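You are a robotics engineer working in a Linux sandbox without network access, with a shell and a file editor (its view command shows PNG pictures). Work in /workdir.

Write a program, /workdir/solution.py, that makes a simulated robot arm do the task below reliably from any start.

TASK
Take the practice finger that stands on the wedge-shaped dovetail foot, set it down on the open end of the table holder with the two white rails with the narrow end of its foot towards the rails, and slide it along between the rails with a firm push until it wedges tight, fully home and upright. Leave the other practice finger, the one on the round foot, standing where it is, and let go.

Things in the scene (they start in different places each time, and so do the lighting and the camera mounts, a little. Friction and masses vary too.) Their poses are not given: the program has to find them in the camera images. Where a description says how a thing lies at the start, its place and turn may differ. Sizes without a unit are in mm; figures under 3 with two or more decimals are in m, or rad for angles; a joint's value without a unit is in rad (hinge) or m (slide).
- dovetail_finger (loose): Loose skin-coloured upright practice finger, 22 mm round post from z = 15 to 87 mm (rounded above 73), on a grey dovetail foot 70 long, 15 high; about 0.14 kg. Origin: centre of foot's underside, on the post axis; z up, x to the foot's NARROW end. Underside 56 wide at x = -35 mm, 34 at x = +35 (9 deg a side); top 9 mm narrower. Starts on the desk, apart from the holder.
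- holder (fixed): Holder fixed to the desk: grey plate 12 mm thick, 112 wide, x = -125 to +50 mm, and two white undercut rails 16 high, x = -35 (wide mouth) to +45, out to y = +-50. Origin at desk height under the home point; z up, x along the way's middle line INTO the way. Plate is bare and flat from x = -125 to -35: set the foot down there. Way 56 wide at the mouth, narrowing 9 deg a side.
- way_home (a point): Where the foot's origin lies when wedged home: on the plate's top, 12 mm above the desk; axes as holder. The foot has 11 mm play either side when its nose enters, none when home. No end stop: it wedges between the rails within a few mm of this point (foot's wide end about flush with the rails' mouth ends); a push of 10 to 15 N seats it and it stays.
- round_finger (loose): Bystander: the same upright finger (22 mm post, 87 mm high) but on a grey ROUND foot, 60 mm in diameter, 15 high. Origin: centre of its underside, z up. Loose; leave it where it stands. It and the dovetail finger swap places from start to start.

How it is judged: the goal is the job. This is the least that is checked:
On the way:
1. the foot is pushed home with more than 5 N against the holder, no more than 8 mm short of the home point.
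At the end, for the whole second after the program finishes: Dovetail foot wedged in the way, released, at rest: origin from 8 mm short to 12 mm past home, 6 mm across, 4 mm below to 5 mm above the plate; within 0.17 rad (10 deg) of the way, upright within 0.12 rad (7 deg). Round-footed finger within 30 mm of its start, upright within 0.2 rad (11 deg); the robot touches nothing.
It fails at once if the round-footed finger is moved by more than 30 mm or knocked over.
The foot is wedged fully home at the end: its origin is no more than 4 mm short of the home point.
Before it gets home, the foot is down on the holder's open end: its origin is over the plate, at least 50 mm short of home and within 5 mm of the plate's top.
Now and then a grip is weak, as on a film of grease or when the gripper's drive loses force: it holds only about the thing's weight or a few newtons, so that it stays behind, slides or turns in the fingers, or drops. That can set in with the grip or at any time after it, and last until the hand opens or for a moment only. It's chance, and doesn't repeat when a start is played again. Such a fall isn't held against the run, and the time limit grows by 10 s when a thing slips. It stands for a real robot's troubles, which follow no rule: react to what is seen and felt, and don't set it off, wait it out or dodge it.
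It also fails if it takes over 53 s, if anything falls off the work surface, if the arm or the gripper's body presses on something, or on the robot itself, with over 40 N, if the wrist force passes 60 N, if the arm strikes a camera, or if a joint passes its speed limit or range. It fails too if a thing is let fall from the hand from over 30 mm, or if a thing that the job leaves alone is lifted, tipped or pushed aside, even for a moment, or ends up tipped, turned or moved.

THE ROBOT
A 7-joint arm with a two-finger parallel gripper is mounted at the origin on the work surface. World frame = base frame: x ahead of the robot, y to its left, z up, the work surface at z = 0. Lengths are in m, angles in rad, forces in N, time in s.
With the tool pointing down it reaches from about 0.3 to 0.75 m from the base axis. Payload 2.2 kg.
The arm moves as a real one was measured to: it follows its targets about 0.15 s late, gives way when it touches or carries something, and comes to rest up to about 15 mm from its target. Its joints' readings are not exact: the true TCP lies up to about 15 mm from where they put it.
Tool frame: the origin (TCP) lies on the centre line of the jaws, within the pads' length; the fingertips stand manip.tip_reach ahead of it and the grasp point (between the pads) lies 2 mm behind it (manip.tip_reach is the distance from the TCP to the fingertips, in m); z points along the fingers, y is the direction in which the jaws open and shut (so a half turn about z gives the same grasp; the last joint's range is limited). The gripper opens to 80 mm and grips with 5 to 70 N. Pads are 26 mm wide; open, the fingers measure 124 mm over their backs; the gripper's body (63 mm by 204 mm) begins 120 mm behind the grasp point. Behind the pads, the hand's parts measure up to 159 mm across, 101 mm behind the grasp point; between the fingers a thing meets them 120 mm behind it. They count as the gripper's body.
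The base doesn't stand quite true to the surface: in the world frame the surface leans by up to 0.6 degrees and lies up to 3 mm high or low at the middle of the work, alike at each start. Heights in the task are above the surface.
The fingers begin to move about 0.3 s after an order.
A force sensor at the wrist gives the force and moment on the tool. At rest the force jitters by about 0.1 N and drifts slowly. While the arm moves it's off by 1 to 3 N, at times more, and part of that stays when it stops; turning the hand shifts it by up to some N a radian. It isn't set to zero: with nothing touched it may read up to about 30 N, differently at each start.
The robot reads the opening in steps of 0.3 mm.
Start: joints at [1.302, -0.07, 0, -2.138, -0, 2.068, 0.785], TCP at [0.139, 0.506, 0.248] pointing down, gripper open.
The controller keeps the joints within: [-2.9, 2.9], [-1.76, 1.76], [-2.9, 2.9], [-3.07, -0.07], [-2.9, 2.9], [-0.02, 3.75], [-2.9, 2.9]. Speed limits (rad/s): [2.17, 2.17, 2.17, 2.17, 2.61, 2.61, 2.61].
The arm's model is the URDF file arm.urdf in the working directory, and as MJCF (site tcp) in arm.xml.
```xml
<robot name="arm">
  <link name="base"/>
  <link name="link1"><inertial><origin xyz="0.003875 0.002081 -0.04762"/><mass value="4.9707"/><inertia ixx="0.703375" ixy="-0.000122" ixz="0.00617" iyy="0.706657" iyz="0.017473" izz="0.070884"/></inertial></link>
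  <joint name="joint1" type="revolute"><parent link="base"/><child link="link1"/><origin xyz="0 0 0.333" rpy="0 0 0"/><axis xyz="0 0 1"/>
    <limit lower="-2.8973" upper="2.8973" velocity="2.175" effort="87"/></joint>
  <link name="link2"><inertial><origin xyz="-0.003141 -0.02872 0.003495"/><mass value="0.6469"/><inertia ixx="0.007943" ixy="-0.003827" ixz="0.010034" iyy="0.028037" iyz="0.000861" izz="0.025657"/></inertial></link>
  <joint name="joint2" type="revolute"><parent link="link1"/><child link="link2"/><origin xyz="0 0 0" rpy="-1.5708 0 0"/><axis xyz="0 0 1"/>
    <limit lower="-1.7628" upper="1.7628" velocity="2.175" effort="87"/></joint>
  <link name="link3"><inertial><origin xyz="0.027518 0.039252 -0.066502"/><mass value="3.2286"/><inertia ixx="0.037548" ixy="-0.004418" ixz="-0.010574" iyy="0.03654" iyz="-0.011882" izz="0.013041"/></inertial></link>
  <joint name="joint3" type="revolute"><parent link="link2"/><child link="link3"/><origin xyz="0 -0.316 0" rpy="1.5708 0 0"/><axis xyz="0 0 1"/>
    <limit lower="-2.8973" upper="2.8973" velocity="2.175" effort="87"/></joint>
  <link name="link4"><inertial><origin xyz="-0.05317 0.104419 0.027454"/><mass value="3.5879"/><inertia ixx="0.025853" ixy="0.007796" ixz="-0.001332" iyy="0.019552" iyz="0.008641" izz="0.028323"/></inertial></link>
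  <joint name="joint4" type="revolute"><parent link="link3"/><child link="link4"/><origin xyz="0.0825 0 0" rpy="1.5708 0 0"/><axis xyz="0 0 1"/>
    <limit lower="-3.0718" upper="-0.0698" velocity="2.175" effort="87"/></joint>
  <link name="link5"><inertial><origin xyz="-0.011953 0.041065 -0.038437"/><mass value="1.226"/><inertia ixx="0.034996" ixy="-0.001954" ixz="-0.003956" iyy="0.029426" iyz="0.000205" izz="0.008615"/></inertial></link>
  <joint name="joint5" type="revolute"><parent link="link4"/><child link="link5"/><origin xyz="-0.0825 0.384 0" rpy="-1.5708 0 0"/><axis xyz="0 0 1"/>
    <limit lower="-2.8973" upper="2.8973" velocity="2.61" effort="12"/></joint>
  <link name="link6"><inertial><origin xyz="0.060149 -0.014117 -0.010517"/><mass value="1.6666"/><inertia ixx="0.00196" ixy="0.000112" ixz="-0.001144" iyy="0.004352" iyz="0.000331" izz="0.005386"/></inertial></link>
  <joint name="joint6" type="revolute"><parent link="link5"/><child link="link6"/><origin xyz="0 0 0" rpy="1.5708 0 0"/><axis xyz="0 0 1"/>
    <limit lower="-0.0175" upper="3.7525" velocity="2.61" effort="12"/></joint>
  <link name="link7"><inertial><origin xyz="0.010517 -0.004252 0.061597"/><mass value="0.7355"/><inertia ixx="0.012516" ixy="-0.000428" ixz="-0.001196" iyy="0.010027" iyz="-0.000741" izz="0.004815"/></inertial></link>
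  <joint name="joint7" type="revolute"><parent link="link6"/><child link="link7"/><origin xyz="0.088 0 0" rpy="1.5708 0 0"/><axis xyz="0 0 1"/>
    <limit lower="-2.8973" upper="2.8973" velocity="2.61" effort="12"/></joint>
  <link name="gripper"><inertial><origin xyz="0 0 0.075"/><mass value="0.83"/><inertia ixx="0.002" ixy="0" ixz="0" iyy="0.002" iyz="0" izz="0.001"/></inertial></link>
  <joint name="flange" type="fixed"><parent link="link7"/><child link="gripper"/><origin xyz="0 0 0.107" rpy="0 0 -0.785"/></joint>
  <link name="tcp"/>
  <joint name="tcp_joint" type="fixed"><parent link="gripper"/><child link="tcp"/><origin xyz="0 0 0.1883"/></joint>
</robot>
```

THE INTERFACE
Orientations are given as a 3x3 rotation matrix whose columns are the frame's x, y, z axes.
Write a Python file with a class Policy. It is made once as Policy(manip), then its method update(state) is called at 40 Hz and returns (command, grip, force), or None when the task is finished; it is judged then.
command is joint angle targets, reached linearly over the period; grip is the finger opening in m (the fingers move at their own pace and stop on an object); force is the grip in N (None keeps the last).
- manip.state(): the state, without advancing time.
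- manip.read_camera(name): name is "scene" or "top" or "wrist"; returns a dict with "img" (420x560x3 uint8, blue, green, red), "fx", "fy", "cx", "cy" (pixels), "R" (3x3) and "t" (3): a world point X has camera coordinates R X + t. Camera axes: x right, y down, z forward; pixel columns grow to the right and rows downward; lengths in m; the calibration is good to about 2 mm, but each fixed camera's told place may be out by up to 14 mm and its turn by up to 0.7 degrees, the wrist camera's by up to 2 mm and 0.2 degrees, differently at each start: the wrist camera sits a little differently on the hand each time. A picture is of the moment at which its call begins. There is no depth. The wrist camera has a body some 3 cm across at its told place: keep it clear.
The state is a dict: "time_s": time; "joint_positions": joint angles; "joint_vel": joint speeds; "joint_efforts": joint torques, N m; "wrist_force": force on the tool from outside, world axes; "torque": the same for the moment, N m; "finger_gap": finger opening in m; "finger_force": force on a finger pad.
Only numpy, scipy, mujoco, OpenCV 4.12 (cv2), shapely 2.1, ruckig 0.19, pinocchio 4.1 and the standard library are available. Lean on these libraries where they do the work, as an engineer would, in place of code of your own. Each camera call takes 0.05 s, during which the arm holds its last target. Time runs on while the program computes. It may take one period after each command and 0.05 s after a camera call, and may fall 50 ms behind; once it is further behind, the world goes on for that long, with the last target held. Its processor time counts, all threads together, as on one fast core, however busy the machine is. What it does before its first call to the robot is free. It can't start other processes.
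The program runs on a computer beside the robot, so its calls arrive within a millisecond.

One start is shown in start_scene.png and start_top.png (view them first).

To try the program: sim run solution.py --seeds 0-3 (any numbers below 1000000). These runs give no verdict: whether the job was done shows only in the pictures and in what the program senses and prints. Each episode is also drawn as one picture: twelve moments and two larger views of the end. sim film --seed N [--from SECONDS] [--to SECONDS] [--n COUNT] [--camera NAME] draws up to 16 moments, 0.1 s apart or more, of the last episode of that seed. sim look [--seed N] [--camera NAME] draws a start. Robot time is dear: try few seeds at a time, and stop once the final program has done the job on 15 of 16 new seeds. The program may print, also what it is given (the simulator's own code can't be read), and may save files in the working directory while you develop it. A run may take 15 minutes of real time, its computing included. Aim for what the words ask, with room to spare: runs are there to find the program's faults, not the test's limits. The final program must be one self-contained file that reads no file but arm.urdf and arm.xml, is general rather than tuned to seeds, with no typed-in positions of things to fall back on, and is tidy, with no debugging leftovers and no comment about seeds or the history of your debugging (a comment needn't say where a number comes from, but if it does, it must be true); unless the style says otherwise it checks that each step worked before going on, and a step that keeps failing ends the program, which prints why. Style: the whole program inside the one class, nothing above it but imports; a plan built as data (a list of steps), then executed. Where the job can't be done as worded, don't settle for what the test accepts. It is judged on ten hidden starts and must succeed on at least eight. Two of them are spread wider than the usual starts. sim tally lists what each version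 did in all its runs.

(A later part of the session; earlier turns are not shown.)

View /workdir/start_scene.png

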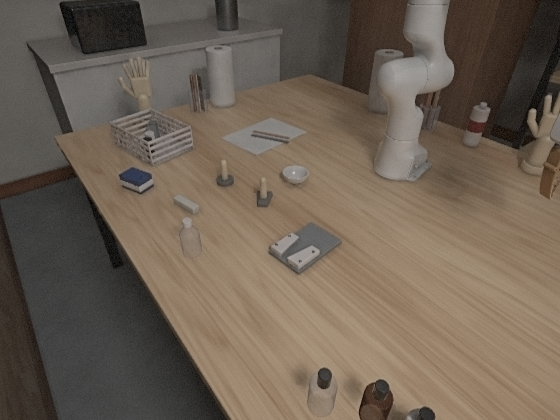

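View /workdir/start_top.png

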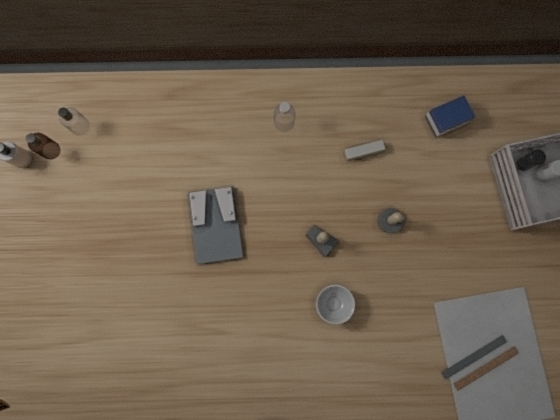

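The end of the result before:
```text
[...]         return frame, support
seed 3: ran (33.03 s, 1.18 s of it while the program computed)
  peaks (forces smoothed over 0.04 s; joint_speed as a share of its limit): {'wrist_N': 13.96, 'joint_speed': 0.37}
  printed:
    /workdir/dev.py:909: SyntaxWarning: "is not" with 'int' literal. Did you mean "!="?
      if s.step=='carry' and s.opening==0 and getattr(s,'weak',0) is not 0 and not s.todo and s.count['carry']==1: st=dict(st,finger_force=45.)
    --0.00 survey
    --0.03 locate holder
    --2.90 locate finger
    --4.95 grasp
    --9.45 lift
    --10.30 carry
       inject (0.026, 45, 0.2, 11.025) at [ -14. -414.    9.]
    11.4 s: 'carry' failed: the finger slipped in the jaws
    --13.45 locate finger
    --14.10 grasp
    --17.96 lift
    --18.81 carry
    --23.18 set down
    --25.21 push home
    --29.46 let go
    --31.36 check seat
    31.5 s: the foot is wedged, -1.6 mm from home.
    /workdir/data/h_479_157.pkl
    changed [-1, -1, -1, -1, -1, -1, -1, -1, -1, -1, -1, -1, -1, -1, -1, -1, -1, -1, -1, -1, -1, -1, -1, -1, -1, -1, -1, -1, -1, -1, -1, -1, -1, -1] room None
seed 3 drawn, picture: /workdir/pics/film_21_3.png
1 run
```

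```bash
cd /workdir && sim tally; cat solution.py
```

```text
versions 1-2: 4 runs
version 3, dev.py: 1 runs, on seeds 1; peak wrist force 14 N, highest fall 0 mm, largest shift of a thing to be left alone 0 mm
version 4, dev.py: 4 runs, on seeds 2-5; peak wrist force 14 N, highest fall 0 mm, largest shift of a thing to be left alone 0 mm
version 5, dev.py: 1 runs, on seeds 6; peak wrist force 14 N, highest fall 10 mm, largest shift of a thing to be left alone 0 mm
version 6, dev.py: 1 runs, on seeds 7; peak wrist force 14 N, highest fall 4 mm, largest shift of a thing to be left alone 0 mm
version 7, dev.py: 1 runs, on seeds 33; peak wrist force 14 N, highest fall 0 mm, largest shift of a thing to be left alone 0 mm
version 8, dev.py: 1 runs, on seeds 42; peak wrist force 3 N, highest fall 0 mm, largest shift of a thing to be left alone 0 mm
version 9, dev.py: 1 runs, on seeds 37; peak wrist force 14 N, highest fall 2 mm, largest shift of a thing to be left alone 0 mm
version 10, dev.py: 1 runs, on seeds 42; peak wrist force 14 N, highest fall 2 mm, largest shift of a thing to be left alone 0 mm
version 11, dev.py: 1 runs, on seeds 27; peak wrist force 14 N, highest fall 0 mm, largest shift of a thing to be left alone 0 mm
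version 12, dev.py: 1 runs, on seeds 29; peak wrist force 17 N, highest fall 0 mm, largest shift of a thing to be left alone 0 mm
version 13, dev.py: 3 runs, on seeds 100-102; peak wrist force 14 N, highest fall 0 mm, largest shift of a thing to be left alone 0 mm
version 14, dev.py: 1 runs, on seeds 3; peak wrist force 14 N, highest fall 7 mm, largest shift of a thing to be left alone 0 mm
The program as it stands hasn't run.
import cv2
import mujoco
import numpy as np
import ruckig
from scipy import ndimage, sparse, spatial
from scipy.spatial.transform import Rotation


class Policy:
    """Stands the dovetail-footed finger on its holder and wedges it between the rails.

    The top camera gives the layout, the wrist camera the exact poses, and the wrist force guides the
    setting down and the push. Every step is a generator that yields once per control period.
    A frame is a 4x4 matrix; a tool pose is (x, y, z, yaw, lean about x, lean about y).
    """

    class StepFailed(Exception):
        """A step's check did not hold."""

    PERIOD = 0.025
    MAX_FAILURES = 4

    # Model of the arm's servo, checked against logged motion.
    JOINT_STIFFNESS = np.array([40.0, 30, 50, 25, 35, 25, 10])
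    JOINT_DAMPING = np.array([4.0, 6, 5, 5, 3, 2, 1])
    FLANGE_STIFFNESS = np.repeat([750.0, 15], 3)
    FLANGE_DAMPING = np.repeat([37.0, 2], 3)
    JOINT_FRICTION = np.array([1.3, 1.2, 0.5, 0.7, 0.7, 0.8, 0.35])
    SERVO_DELAY = 0.1
    WRIST_RANGE = 2.65

    PLATE_HEIGHT = 0.012
    FOOT_RADIUS = 0.045
    POST_WIDTH = 0.022
    TIP_HEIGHT = 0.026  # fingertips above the foot's underside when gripping
    LOOK_HEIGHT = 0.135
    HOVER = 0.011  # carried foot above the plate's top
    SET_DOWN_X = -0.084
    OPEN = 0.046
    GRIP_FORCE = 45.0
    PUSH_FORCE = 14.0
    PRESS_FORCE = 3.0

    def __init__(self, manip):
        cv2.setNumThreads(1)
        self.manip = manip
        self.model = mujoco.MjModel.from_xml_path("arm.xml")
        self.data = mujoco.MjData(self.model)
        self.shapes = self.make_shapes()
        self.plan = [
            # name, action, step to go back to if it fails, condition for leaving it out
            ("survey", self.survey, "survey", None),
            ("locate holder", self.locate_holder, "locate holder", None),
            ("locate finger", self.locate_finger, "locate finger", None),
            ("grasp", self.grasp, "locate finger", None),
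            ("lift", self.lift, "locate finger", self.between_rails),
            ("carry", self.carry, "locate finger", self.between_rails),
            ("set down", self.set_down, "locate finger", self.between_rails),
            ("line up", self.line_up, "locate finger", self.lined_up),
            ("push home", self.push_home, "locate finger", None),
            ("let go", self.let_go, "locate finger", None),
            ("check seat", self.check_seat, "locate finger", None),
        ]
        self.grasp_height = self.TIP_HEIGHT + manip.tip_reach
        self.state = manip.state()
        self.q_ref = np.array(self.state["joint_positions"])
        tool = self.tool()
        self.pose = np.r_[tool[:3, 3], self.yaw_of(tool), 0, 0]
        self.q_ref = self.inverse(self.pose)
        self.q_speed = np.zeros(7)
        self.history = [np.r_[self.now - self.PERIOD, self.q_ref]]
        self.trim = np.zeros(7)  # integrated joint error
        self.wrench = np.zeros(6)  # asked of the arm at the foot, world axes
        self.zero = np.zeros(6)
        self.touching = False  # in contact, so position errors are not to be fought
        self.airborne = False
        self.handled = False  # the finger may no longer be where the survey saw it
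        self.opening = 0.08
        self.holder = self.finger = self.bystander = self.in_hand = None
        self.surveyed = self.sighted = self.clutter = self.grip_picture = None
        self.twist = 0.0  # tool yaw less the foot's yaw
        self.shortfall = np.inf  # from home, after the last firm push
        self.runner = self.execute()

    def update(self, state):
        self.state = state
        try:
            next(self.runner)
        except StopIteration:
            return None
        return self.servo(), self.opening, self.GRIP_FORCE

    def execute(self):
        names = [step[0] for step in self.plan]
        failures = dict.fromkeys(names, 0)
        index = 0
        while index < len(self.plan):
            name, action, fallback, needless = self.plan[index]
            try:
                if not (needless and needless()):
                    yield from action()
                index += 1
            except self.StepFailed as why:
                failures[name] += 1
                print(f"{self.now:.1f} s: '{name}' failed: {why}")
                yield from self.back_off()
                if failures[name] >= self.MAX_FAILURES:
                    print(f"Giving up: '{name}' keeps failing: {why}")
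                    return
                index = names.index(fallback)

    def require(self, condition, why):
        if not condition:
            raise self.StepFailed(why)

    # ------------------------------------------------------------------ steps

    def survey(self):
        """Find the holder, both fingers and the other things on the desk in the top view."""
        yield
        view = self.look("top")
        scale = view["fx"] / view["eye"][2]

        def matches(kind, size, height, count):
            """Try a thing's silhouette on the most marked dark grey blobs of about its size within reach."""
            blobs = np.subtract(*(cv2.GaussianBlur(view["dark grey"], (0, 0), k * size * scale) for k in (1, 2)))
            rows, columns = np.nonzero(blobs == ndimage.maximum_filter(blobs, int(3 * size * scale)))
            spots = self.back_project(view, np.c_[columns, rows][np.argsort(-blobs[rows, columns])], height)
            spots = spots[np.abs(np.hypot(*spots[:, :2].T) - 0.55) < 0.25][:count]
            return [self.search(view, kind, [self.frame(spot)] if kind == "round" else self.turned(self.frame(spot)),
                                0.015 + size) for spot in spots]

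        holders = matches("holder", 0.045, self.PLATE_HEIGHT, 3)
        self.require(holders, "the holder is not in the top view")
        _, self.holder = max(holders, key=lambda match: match[0])
        dovetails, rounds = ([m for m in matches(kind, 0.018, 0.0, 8) if self.beyond_plate(m[1][:3, 3]).any()]
                             for kind in ("dovetail", "round"))
        pairs = [(a, b) for a in dovetails for b in rounds if np.linalg.norm((a[1] - b[1])[:2, 3]) > 0.045]
        self.require(pairs, "the two fingers are not both in the top view")
        (_, self.finger), (_, bystander) = max(pairs, key=lambda pair: pair[0][0] + pair[1][0])
        self.bystander = bystander[:3, 3]

        known = np.zeros_like(view["hidden"])
        for kind, frame in (("holder", self.holder), ("dovetail", self.finger), ("round", bystander)):
            shape = self.shapes[kind]
            self.paint(known, self.project(view, frame, np.vstack([*shape["body"], *shape["posts"]])), 1)
        glare = np.minimum(cv2.medianBlur(np.uint8(255 * view["grey"]), 101) / 255, 0.4)
        contrast = (view["grey"] - glare) * ~ndimage.binary_dilation(known, iterations=5)
        plain, faint = (ndimage.binary_opening(contrast > least, np.ones((4, 4))) for least in (0.22, 0.08))
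        pixels = np.argwhere(ndimage.binary_dilation(plain, iterations=12, mask=faint))[:, ::-1]
        # Their heights are unknown, so each pixel is marked both low and high.
        self.clutter = np.vstack([self.back_project(view, pixels, height)[:, :2] for height in (0.01, 0.045)])
        # Holder and finger as the top and the wrist camera place them: the difference corrects the top view.
        self.surveyed = np.array([self.holder[:3, 3], self.finger[:3, 3]])
        self.sighted = self.surveyed.copy()

    def locate_holder(self):
        spot = self.holder @ [-0.05, 0, 0, 1]
        yaw = self.wrist_yaw(spot, self.yaw_of(self.holder))
        yield from self.move([*spot[:2], self.LOOK_HEIGHT + 0.015, yaw, 0, 0])
        yield from self.settle(0.004)
        view = self.look()
        _, guess = self.search(view, "holder", self.turned(self.holder, 0.1, 0.05), 0.05)
        holder, support = self.fit(view, "holder", guess, height=0.03, tilt=0.03)
        self.require(support > 0.6, "the holder's edges do not match")
        self.holder = holder
        self.sighted = self.surveyed + holder[:3, 3] - self.surveyed[0]
        self.finger[:3, 3] = self.sighted[1]

    def locate_finger(self):
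        """Look at the dovetail finger until the hand is right above it and turned for the grasp."""
        for _ in range(3):
            self.choose_twist()
            spot = self.finger[:3, 3]
            yaw = self.wrist_yaw(spot, self.yaw_of(self.finger) + self.twist)
            yield from self.move([*spot[:2], self.resting(spot)[2, 3] + self.LOOK_HEIGHT, yaw, 0, 0])
            yield from self.settle(0.004)
            self.finger = self.find_finger(self.look())
            if not self.handled:
                self.sighted[1] = self.finger[:3, 3]
            self.choose_twist()
            offset = self.grasp_pose(0.0) - self.pose
            if abs(offset[3]) < 0.5 and np.linalg.norm(offset[:2]) < 0.03:
                break

    def grasp(self):
        self.opening = self.OPEN
        yield from self.move(self.grasp_pose(0.078))
        yield from self.settle(0.003)
        yield from self.move(self.grasp_pose(0.012), speed=0.15, guard=8.0)
        yield from self.settle(0.003)
        finger, support = self.fit(self.look(), "dovetail", self.finger, height=0.004)
        self.require(support > 0.4, "the finger is not between the jaws")
        self.finger = finger
        yield from self.move(self.grasp_pose(0.0), speed=0.05, guard=8.0)
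        yield from self.settle(0.0015)
        yield from self.tare()
        self.touching = self.handled = True
        self.opening = 0.0
        yield from self.wait(1.5, lambda: self.state["finger_gap"] < self.POST_WIDTH + 0.002)
        yield from self.wait(0.25)
        self.check_jaws()
        view = self.look()
        to_hand = np.linalg.inv(view["tool"])
        self.in_hand = to_hand @ self.fit(view, "dovetail", self.finger)[0]
        # Closing cannot shift the post across the pads, and the open jaws showed that place better.
        self.in_hand[0, 3] = (to_hand @ self.finger)[0, 3]
        self.finger = view["tool"] @ self.in_hand
        self.remember_grip(view)

    def lift(self):
        self.touching, self.airborne = False, True
        goal = self.pose.copy()
        goal[2] += self.floor(self.finger[:3, 3]) + self.PLATE_HEIGHT + self.HOVER - self.finger[2, 3]
        yield from self.move(goal, speed=0.08, guard=10.0)
        yield from self.wait(0.2)
        self.check_grip()

    def carry(self):
        goal = self.tool_pose(self.holder @ self.frame([self.SET_DOWN_X - 0.005, 0, self.HOVER]), self.in_hand)
        for leg in self.route(goal):
            yield from self.follow(leg, speed=0.15, guard=10.0, watch=True)

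    def set_down(self):
        yield from self.settle(0.003)
        self.refit_holder(self.check_grip())
        above = self.holder @ self.frame([self.SET_DOWN_X, 0, 0.007])
        yield from self.move(self.tool_pose(above, self.in_hand), speed=0.05, guard=10.0)
        yield from self.settle(0.001)
        touched = yield from self.lower(0.016)
        self.require(touched, "the foot did not meet the plate")
        self.airborne = False
        yield from self.wait(0.2)
        self.refit_holder(self.check_grip())
        self.require(abs(self.foot_in_way()[2, 3]) < 0.008, "the foot is not resting on the plate")

    def line_up(self):
        """Drag a foot that is off the way's middle line a little back and onto it."""
        x, _, z = self.foot_in_way()[:3, 3]
        goal = self.holder @ self.frame([x - 0.005, 0, z])
        yield from self.move(self.tool_pose(goal, self.in_hand), speed=0.03, guard=15.0)
        yield from self.wait(0.2)
        self.check_grip()

    def push_home(self):
        """Slide level along the way, yielding sideways and in yaw, then lean on the wedge until it is firm."""
        axes, start = self.holder[:3, :3], self.foot_in_way()
        effort = np.zeros(6)
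        travel, speed, firm_for = -start[0, 3], 0.0, 0.0
        deadline = self.now + 8.0
        post_axis, moment = -self.tool()[:3, 2], 0.0
        while firm_for < (0.5 if abs(moment) < 0.05 else 1.5):
            load = self.load()
            force, moment = axes.T @ load[:3], post_axis @ load[3:]
            if -force[0] > 0.5 * self.PUSH_FORCE:
                travel = 0.0
            speed = min(speed + 0.1 * self.PERIOD, 0.04, 0.005 + 1.5 * travel) if travel > 0 else 0.0
            travel -= speed * self.PERIOD
            self.pose[:3] += axes[:, 0] * speed * self.PERIOD
            if travel > 0.003:
                tilt = axes.T @ np.cross(self.tool()[:3, 2], self.tool_frame(self.pose)[:3, 2])
                effort[3:5] += 100.0 * tilt[:2] * self.PERIOD
            else:
                effort[0] += np.clip(3.0 * (self.PUSH_FORCE + force[0]), -15, 15) * self.PERIOD
            effort[1] += 2.5 * force[1] * self.PERIOD
            effort[2] += 2.5 * (force[2] - self.PRESS_FORCE) * self.PERIOD
            effort[5] += 7.0 * moment * self.PERIOD
            self.wrench = np.r_[axes @ effort[:3], axes @ effort[3:]]
            firm_for = firm_for + self.PERIOD if -force[0] > self.PUSH_FORCE - 1.5 else 0.0
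            foot = self.foot_in_way()
            self.require(self.holding(), "the post is not between the jaws")
            self.require(foot[0, 3] < 0.007 and foot[2, 3] > start[2, 3] - 0.006, "the jaws slid along the post")
< truncated lines 287-601 >
...self.model, self.data, inertial, acceleration)
        torque = inertial + damping @ speed + self.JOINT_FRICTION * np.tanh(speed / 0.01) + foot.T @ self.wrench
        target = q + self.trim + 0.5 * error + np.linalg.solve(stiffness, torque)
        return np.clip(target, self.model.jnt_range[:, 0] + 0.03, self.model.jnt_range[:, 1] - 0.03)

    def move(self, goal, **how):
        yield from self.follow(np.array([self.pose, goal]), **how)

    def follow(self, path, speed=0.35, guard=20.0, watch=False):
        """Run along tool poses; fail if the wrist force jumps by `guard` or, with `watch`, if the grip gives."""
        steps = np.diff(path, axis=0)
        turns = np.abs(steps[:, 3] - np.diff(self.bearing(path.T))) + 2 * np.linalg.norm(steps[:, 4:], axis=1)
        seconds = np.maximum(np.linalg.norm(steps[:, :3], axis=1) / speed, turns / (1.1 if watch else 1.6))
        marks = np.r_[0, np.cumsum(seconds + 1e-6)]
        request, timing = ruckig.InputParameter(1), ruckig.Trajectory(1)
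        request.target_position = [marks[-1]]
        briskness = np.clip(0.45 / speed, 2.5, 6.0)
        request.max_velocity, request.max_acceleration, request.max_jerk = [1.0], [briskness], [2.5 * briskness ** 2]
        ruckig.Ruckig(1).calculate(request, timing)
        yield
        began = watched = self.now
        force, elapsed = np.array(self.state["wrist_force"]), 0.0
        while elapsed < timing.duration:
            elapsed = min(self.now - began + self.PERIOD, timing.duration)
            self.pose = np.array([np.interp(timing.at_time(elapsed)[0][0], marks, column) for column in path.T])
            yield
            self.require(np.linalg.norm(self.state["wrist_force"] - force) < guard, "the hand met something")
            force += 0.03 * (self.state["wrist_force"] - force)
            if watch:
                self.check_jaws()
                if self.now - watched > 0.16:
                    self.check_grip()
                    watched = self.now

    def lower(self, depth, speed=0.012):
        """Go straight down, by `depth` at most; tell whether something was touched."""
        yield from self.tare()
        self.touching = True
        bottom = self.pose[2] - depth
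        while self.pose[2] > bottom and self.load()[2] < self.PRESS_FORCE:
            self.pose[2] -= speed * self.PERIOD
            yield
        return (yield from self.wait(0.2, lambda: self.load()[2] >= self.PRESS_FORCE))

    def wait(self, seconds, until=lambda: False):
        end = self.now + seconds
        while self.now < end and not until():
            yield
        return until()

    def settle(self, tolerance):
        yield from self.wait(0.15)
        yield from self.wait(0.7, lambda: np.linalg.norm(self.tool()[:3, 3] - self.pose[:3]) < tolerance
                             and np.abs(self.state["joint_vel"]).max() < 0.02)

    def tare(self):
        readings = []
        for _ in range(6):
            yield
            readings.append(self.load())
        self.zero = self.zero + np.mean(readings, axis=0)

    def load(self):
        return np.r_[self.state["wrist_force"], self.state["torque"]] - self.zero

    # ------------------------------------------------------------------ vision

    @staticmethod
    def make_shapes():
        """Each thing as a grey prism (bottom and top corners), skin-coloured posts and white rail tops."""
        def prism(bottom, top, z0, z1):
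            return np.array([np.c_[bottom, [z0] * len(bottom)], np.c_[top, [z1] * len(top)]]) / 1000

        def wedge(wide, narrow):
            return [(-35, -wide), (35, -narrow), (35, narrow), (-35, wide)]

        def disc(radius):
            angles = np.linspace(0, 2 * np.pi, 20, endpoint=False)
            return radius * np.c_[np.cos(angles), np.sin(angles)]

        post = np.vstack([*prism(disc(11), disc(11), 15, 75), *prism(disc(8), disc(2), 83, 87)])
        plate = [(-125, -56), (50, -56), (50, 56), (-125, 56)]
        rail = np.array([(-35, 23.2, 16), (45, 10.6, 16), (45, 50, 16), (-35, 50, 16)]) / 1000
        return {
            "dovetail": {"body": prism(wedge(28, 17), wedge(23.5, 12.5), 0, 15), "posts": [post], "rails": []},
            "round": {"body": prism(disc(30), disc(30), 0, 15), "posts": [post], "rails": []},
            "holder": {"body": prism(plate, plate, -12, 0), "posts": [], "rails": [rail, rail * [1, -1, 1]]},
        }

    def look(self, camera="wrist"):
        """A picture with its maps: "grey" is 0 on wood or skin and 1 on grey or white, "hidden" marks the jaws."""
        self.state = self.manip.state()
        view = dict(self.manip.read_camera(camera), tool=self.tool())
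        view["eye"] = -view["R"].T @ view["t"]
        blue, green, red = cv2.split(view["img"].astype(np.float32) + 3)
        view["hidden"] = np.zeros(green.shape, np.uint8)
        if camera == "wrist":
            inner, tip = self.state["finger_gap"] / 2 - 0.002, self.manip.tip_reach
            jaw = np.array([(x, inner + y, z) for x in (-0.016, 0.014)
                            for y, z in ((0, tip), (0.007, tip), (0, -0.09), (0.05, -0.09))])
            for side in (1, -1):
                self.paint(view["hidden"], self.project(view, view["tool"], jaw * [1, side, 1]), 1)
        level = np.float32(np.percentile(green[::8, ::8], 70))
        view["light"] = cv2.GaussianBlur(green / level, (0, 0), 0.7)
        view["warmth"] = cv2.GaussianBlur((red - blue) / level, (0, 0), 0.8)
        hue = cv2.GaussianBlur(cv2.log(red / blue), (0, 0), 0.8)
        wood = np.percentile(hue[::4, ::4][view["hidden"][::4, ::4] == 0], 70)
        view["grey"] = np.clip(1 - hue / np.float32(wood), 0, 1)
        view["dark grey"] = view["grey"] * np.clip(1.7 - view["light"], 0, 1)
        return view

    @staticmethod
    def project(view, frame, points):
        seen = (points @ frame[:3, :3].T + frame[:3, 3]) @ view["R"].T + view["t"]
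        return seen[:, :2] / seen[:, 2:] * [view["fx"], view["fy"]] + [view["cx"], view["cy"]]

    @staticmethod
    def back_project(view, pixels, height):
        rays = np.c_[(pixels - [view["cx"], view["cy"]]) / [view["fx"], view["fy"]], np.ones(len(pixels))] @ view["R"]
        return view["eye"] + rays * (height - view["eye"][2]) / rays[:, 2:]

    @staticmethod
    def paint(canvas, pixels, value):
        cv2.fillConvexPoly(canvas, cv2.convexHull(np.int32(np.round(pixels * 16))), value, shift=4)

    @staticmethod
    def sample(image, pixels):
        return cv2.remap(image, np.float32(pixels), None, cv2.INTER_LINEAR, borderMode=cv2.BORDER_REPLICATE)

    def plate_mask(self, view, kind):
        """Where the holder, not the desk, is the background of a finger."""
        mask = np.zeros_like(view["hidden"])
        if kind != "holder" and self.handled:
            corners = np.vstack(self.shapes["holder"]["body"])
            self.paint(mask, self.project(view, self.holder, corners), 1)
        return mask

    def search(self, view, kind, frames, reach):
        """Best match (score, frame) of a thing's silhouette among frames, each shifted by up to `reach`."""
        shape, spot = self.shapes[kind], frames[0][:3, 3]
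        scale = view["fx"] / np.linalg.norm(spot - view["eye"])
        shrink = max(1, round(scale / 700))
        border, slack, pad = int(0.008 * scale / shrink) + 1, int(reach * scale / shrink), 600 // shrink
        grey, dark, plate, hidden = (np.float32(image[::shrink, ::shrink]) for image in
                                     (view["grey"], view["dark grey"], self.plate_mask(view, kind), view["hidden"]))
        # What each pixel says for being the body, a part on it (rail or post) and the surroundings.
        on_desk = np.dstack([2 * dark - 0.7, grey - 2 * dark if shape["rails"] else -0.5 * grey, -1.5 * grey])
        on_plate = np.dstack([grey - 1, 0.7 - 1.4 * grey, 0.5 * grey - 0.5])
        evidence = np.where(plate[..., None] > 0, on_plate, on_desk) * (1 - hidden[..., None])
        evidence = np.pad(evidence, ((pad, pad), (pad, pad), (0, 0)))
        body = np.vstack([shape["body"].mean(0), shape["body"][1]])
        best = (-np.inf, frames[0])
        for frame in frames:
            outlines = [self.project(view, frame, part) / shrink for part in (body, *shape["posts"], *shape["rails"])]
            corner = np.int32(np.vstack(outlines).min(0)) - border
            width, height = np.int32(np.vstack(outlines).max(0)) + border + 1 - corner
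            left, top = corner + pad - slack
            window = evidence[top:top + height + 2 * slack, left:left + width + 2 * slack]
            if window.shape[:2] != (height + 2 * slack, width + 2 * slack):
                continue
            parts = np.zeros((height, width), np.uint8)
            for label, outline in enumerate(outlines, 1):
                self.paint(parts, outline - corner, label)
            around = cv2.dilate(parts, cv2.getStructuringElement(cv2.MORPH_ELLIPSE, (2 * border + 1,) * 2)) > 0
            template = np.float32(np.dstack([parts == 1, parts > 1, around & (parts == 0)]))
            template /= template.sum((0, 1)) + 1
            _, score, _, at = cv2.minMaxLoc(cv2.matchTemplate(window, template, cv2.TM_CCORR))
            if score > best[0]:
                pixel = self.project(view, frame, np.zeros((1, 3))) + (np.array(at) - slack) * shrink
                best = (score, frame.copy())
                best[1][:3, 3] = self.back_project(view, pixel, frame[2, 3])[0]
        return best

    def outline(self, view, frame, bottom, top):
        """Rows of: a point on a convex top's outline, the one below it, the outward direction in the picture,
        and the share of the colour step that falls at the lower point (a side seen edge-on mirrors the desk)."""
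        pixels = self.project(view, frame, top)
        order = cv2.convexHull(np.float32(pixels), returnPoints=False).ravel()
        order = np.r_[order, order[0]]
        sides = np.diff(pixels[order], axis=0)
        lengths = np.linalg.norm(sides, axis=1)
        marks = np.r_[0, np.cumsum(lengths)]
        along = np.arange(1.0, marks[-1], 2.5)
        side = np.searchsorted(marks, along) - 1
        upper, lower = (np.column_stack([np.interp(along, marks, c) for c in ring[order].T]) for ring in (top, bottom))
        faces = np.cross(np.diff(top[order], axis=0)[side], lower - upper)
        sight = (view["eye"] - frame[:3, 3]) @ frame[:3, :3] - upper
        facing = (faces * sight).sum(1) / (np.linalg.norm(faces, axis=1) * np.linalg.norm(sight, axis=1) + 1e-12)
        outward = sides[side, ::-1] * [1, -1] / lengths[side, None]
        return np.c_[upper, lower, outward, np.clip(2.5 * facing - 0.25, 0, 1)]

    def edges(self, view, kind, frame):
        """A thing's visible outline rows, split into columns, and how warmth and light change across each."""
        shape, hidden, plate = self.shapes[kind], view["hidden"].copy(), self.plate_mask(view, kind)
        groups = []

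        def add(bottom, top, blocked, cue):
            rows = self.outline(view, frame, bottom, top)
            pixels = self.project(view, frame, rows[:, :3])
            inside = np.all((pixels > 4) & (pixels < np.array(hidden.shape[::-1]) - 5), axis=1)
            keep = inside & (self.sample(blocked, pixels[None])[0] == 0)
            groups.append(np.c_[rows, np.tile(cue, (len(rows), 1))][keep])

        for rail in shape["rails"]:
            add(rail, rail, hidden, (0, -1))
        for post in shape["posts"]:
            backdrop = plate.copy()
            self.paint(backdrop, self.project(view, frame, shape["body"][1]), 1)
            add(post, post, hidden | 1 - cv2.erode(backdrop, np.ones((5, 5))), (-1, 0))
        for part in shape["posts"] + shape["rails"]:
            self.paint(hidden, self.project(view, frame, part), 1)
        add(*shape["body"], cv2.dilate(hidden | plate, np.ones((5, 5))), (1, 0))
        return np.split(np.vstack(groups), [3, 6, 8, 9], axis=1)

    def shading_match(self, view, frame):
        """How well the foot's top and bottom edges lie on steps in brightness."""
        rows = self.outline(view, frame, *self.shapes["dovetail"]["body"])
        pixels = np.array([self.project(view, frame, rows[:, :3]), self.project(view, frame, rows[:, 3:6])])
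        steps = self.sample(view["light"], pixels + rows[:, 6:8]) - self.sample(view["light"], pixels - rows[:, 6:8])
        return np.minimum(np.abs(steps), 0.08).mean()

    def fit(self, view, kind, guess, height=0.0003, tilt=0.002):
        """Refine a frame against the picture's edges, given the doubt in its height and tilt.

        Returns the frame and the share of the edge points that bear it out."""
        frame, support, turn = guess.copy(), 0.0, 0.1
        if kind == "dovetail" and not self.beyond_plate(guess[:3, 3]).any():
            height, turn = 0.0003, 0.002  # on the grey plate only the post stands out
        prior = np.diag(np.array([0.02, 0.02, height, tilt, tilt, turn]) ** -2.0)
        for span in (12, 8, 5, 4, 4):
            points, lower, normals, share, cues = self.edges(view, kind, frame)
            if len(points) < 6:
                return guess, 0.0
            pixels = self.project(view, frame, points)
            offsets = np.arange(-span - 3, span + 3.1, 0.5)
            profile = 0.0
            for centres, weight in ((pixels, 1 - share), (self.project(view, frame, lower), share)):
                lines = centres[:, None] + offsets[:, None] * normals[:, None]
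                profile += weight * (cues[:, :1] * self.sample(view["warmth"], lines)
                                     + cues[:, 1:] * self.sample(view["light"], lines))
            slope, offsets = np.maximum(profile[:, 4:] - profile[:, :-4], 0), offsets[2:-2]
            peak = offsets[np.argmax(slope * np.exp(-0.5 * (offsets / span) ** 2), axis=1)]
            near = slope ** 2 * (np.abs(offsets - peak[:, None]) <= 2) + 1e-12
            found = (near * offsets).sum(1) / near.sum(1)
            strong = near.max(1) > 0.025 ** 2

            arms = points @ frame[:3, :3].T
            depth = (arms + frame[:3, 3]) @ view["R"][2] + view["t"][2]
            slant = ((pixels - [view["cx"], view["cy"]]) * normals).sum(1)
            pull = np.c_[normals * [view["fx"], view["fy"]], -slant] @ view["R"] / depth[:, None]
            jacobian = np.c_[pull, np.cross(arms, pull)]
            drift = self.difference(frame, guess)
            step = np.zeros(6)
            for _ in range(5):
                weights = 0.2 * strong / (1 + ((found - jacobian @ step) / (span / 4)) ** 2)
                step = np.linalg.solve(jacobian.T * weights @ jacobian + prior,
                                       jacobian.T @ (weights * found) - prior @ drift)
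            frame[:3, 3] += step[:3]
            frame[:3, :3] = Rotation.from_rotvec(step[3:]).as_matrix() @ frame[:3, :3]
            support = np.mean(strong & (np.abs(found - jacobian @ step) < 2))
        return frame, support
```

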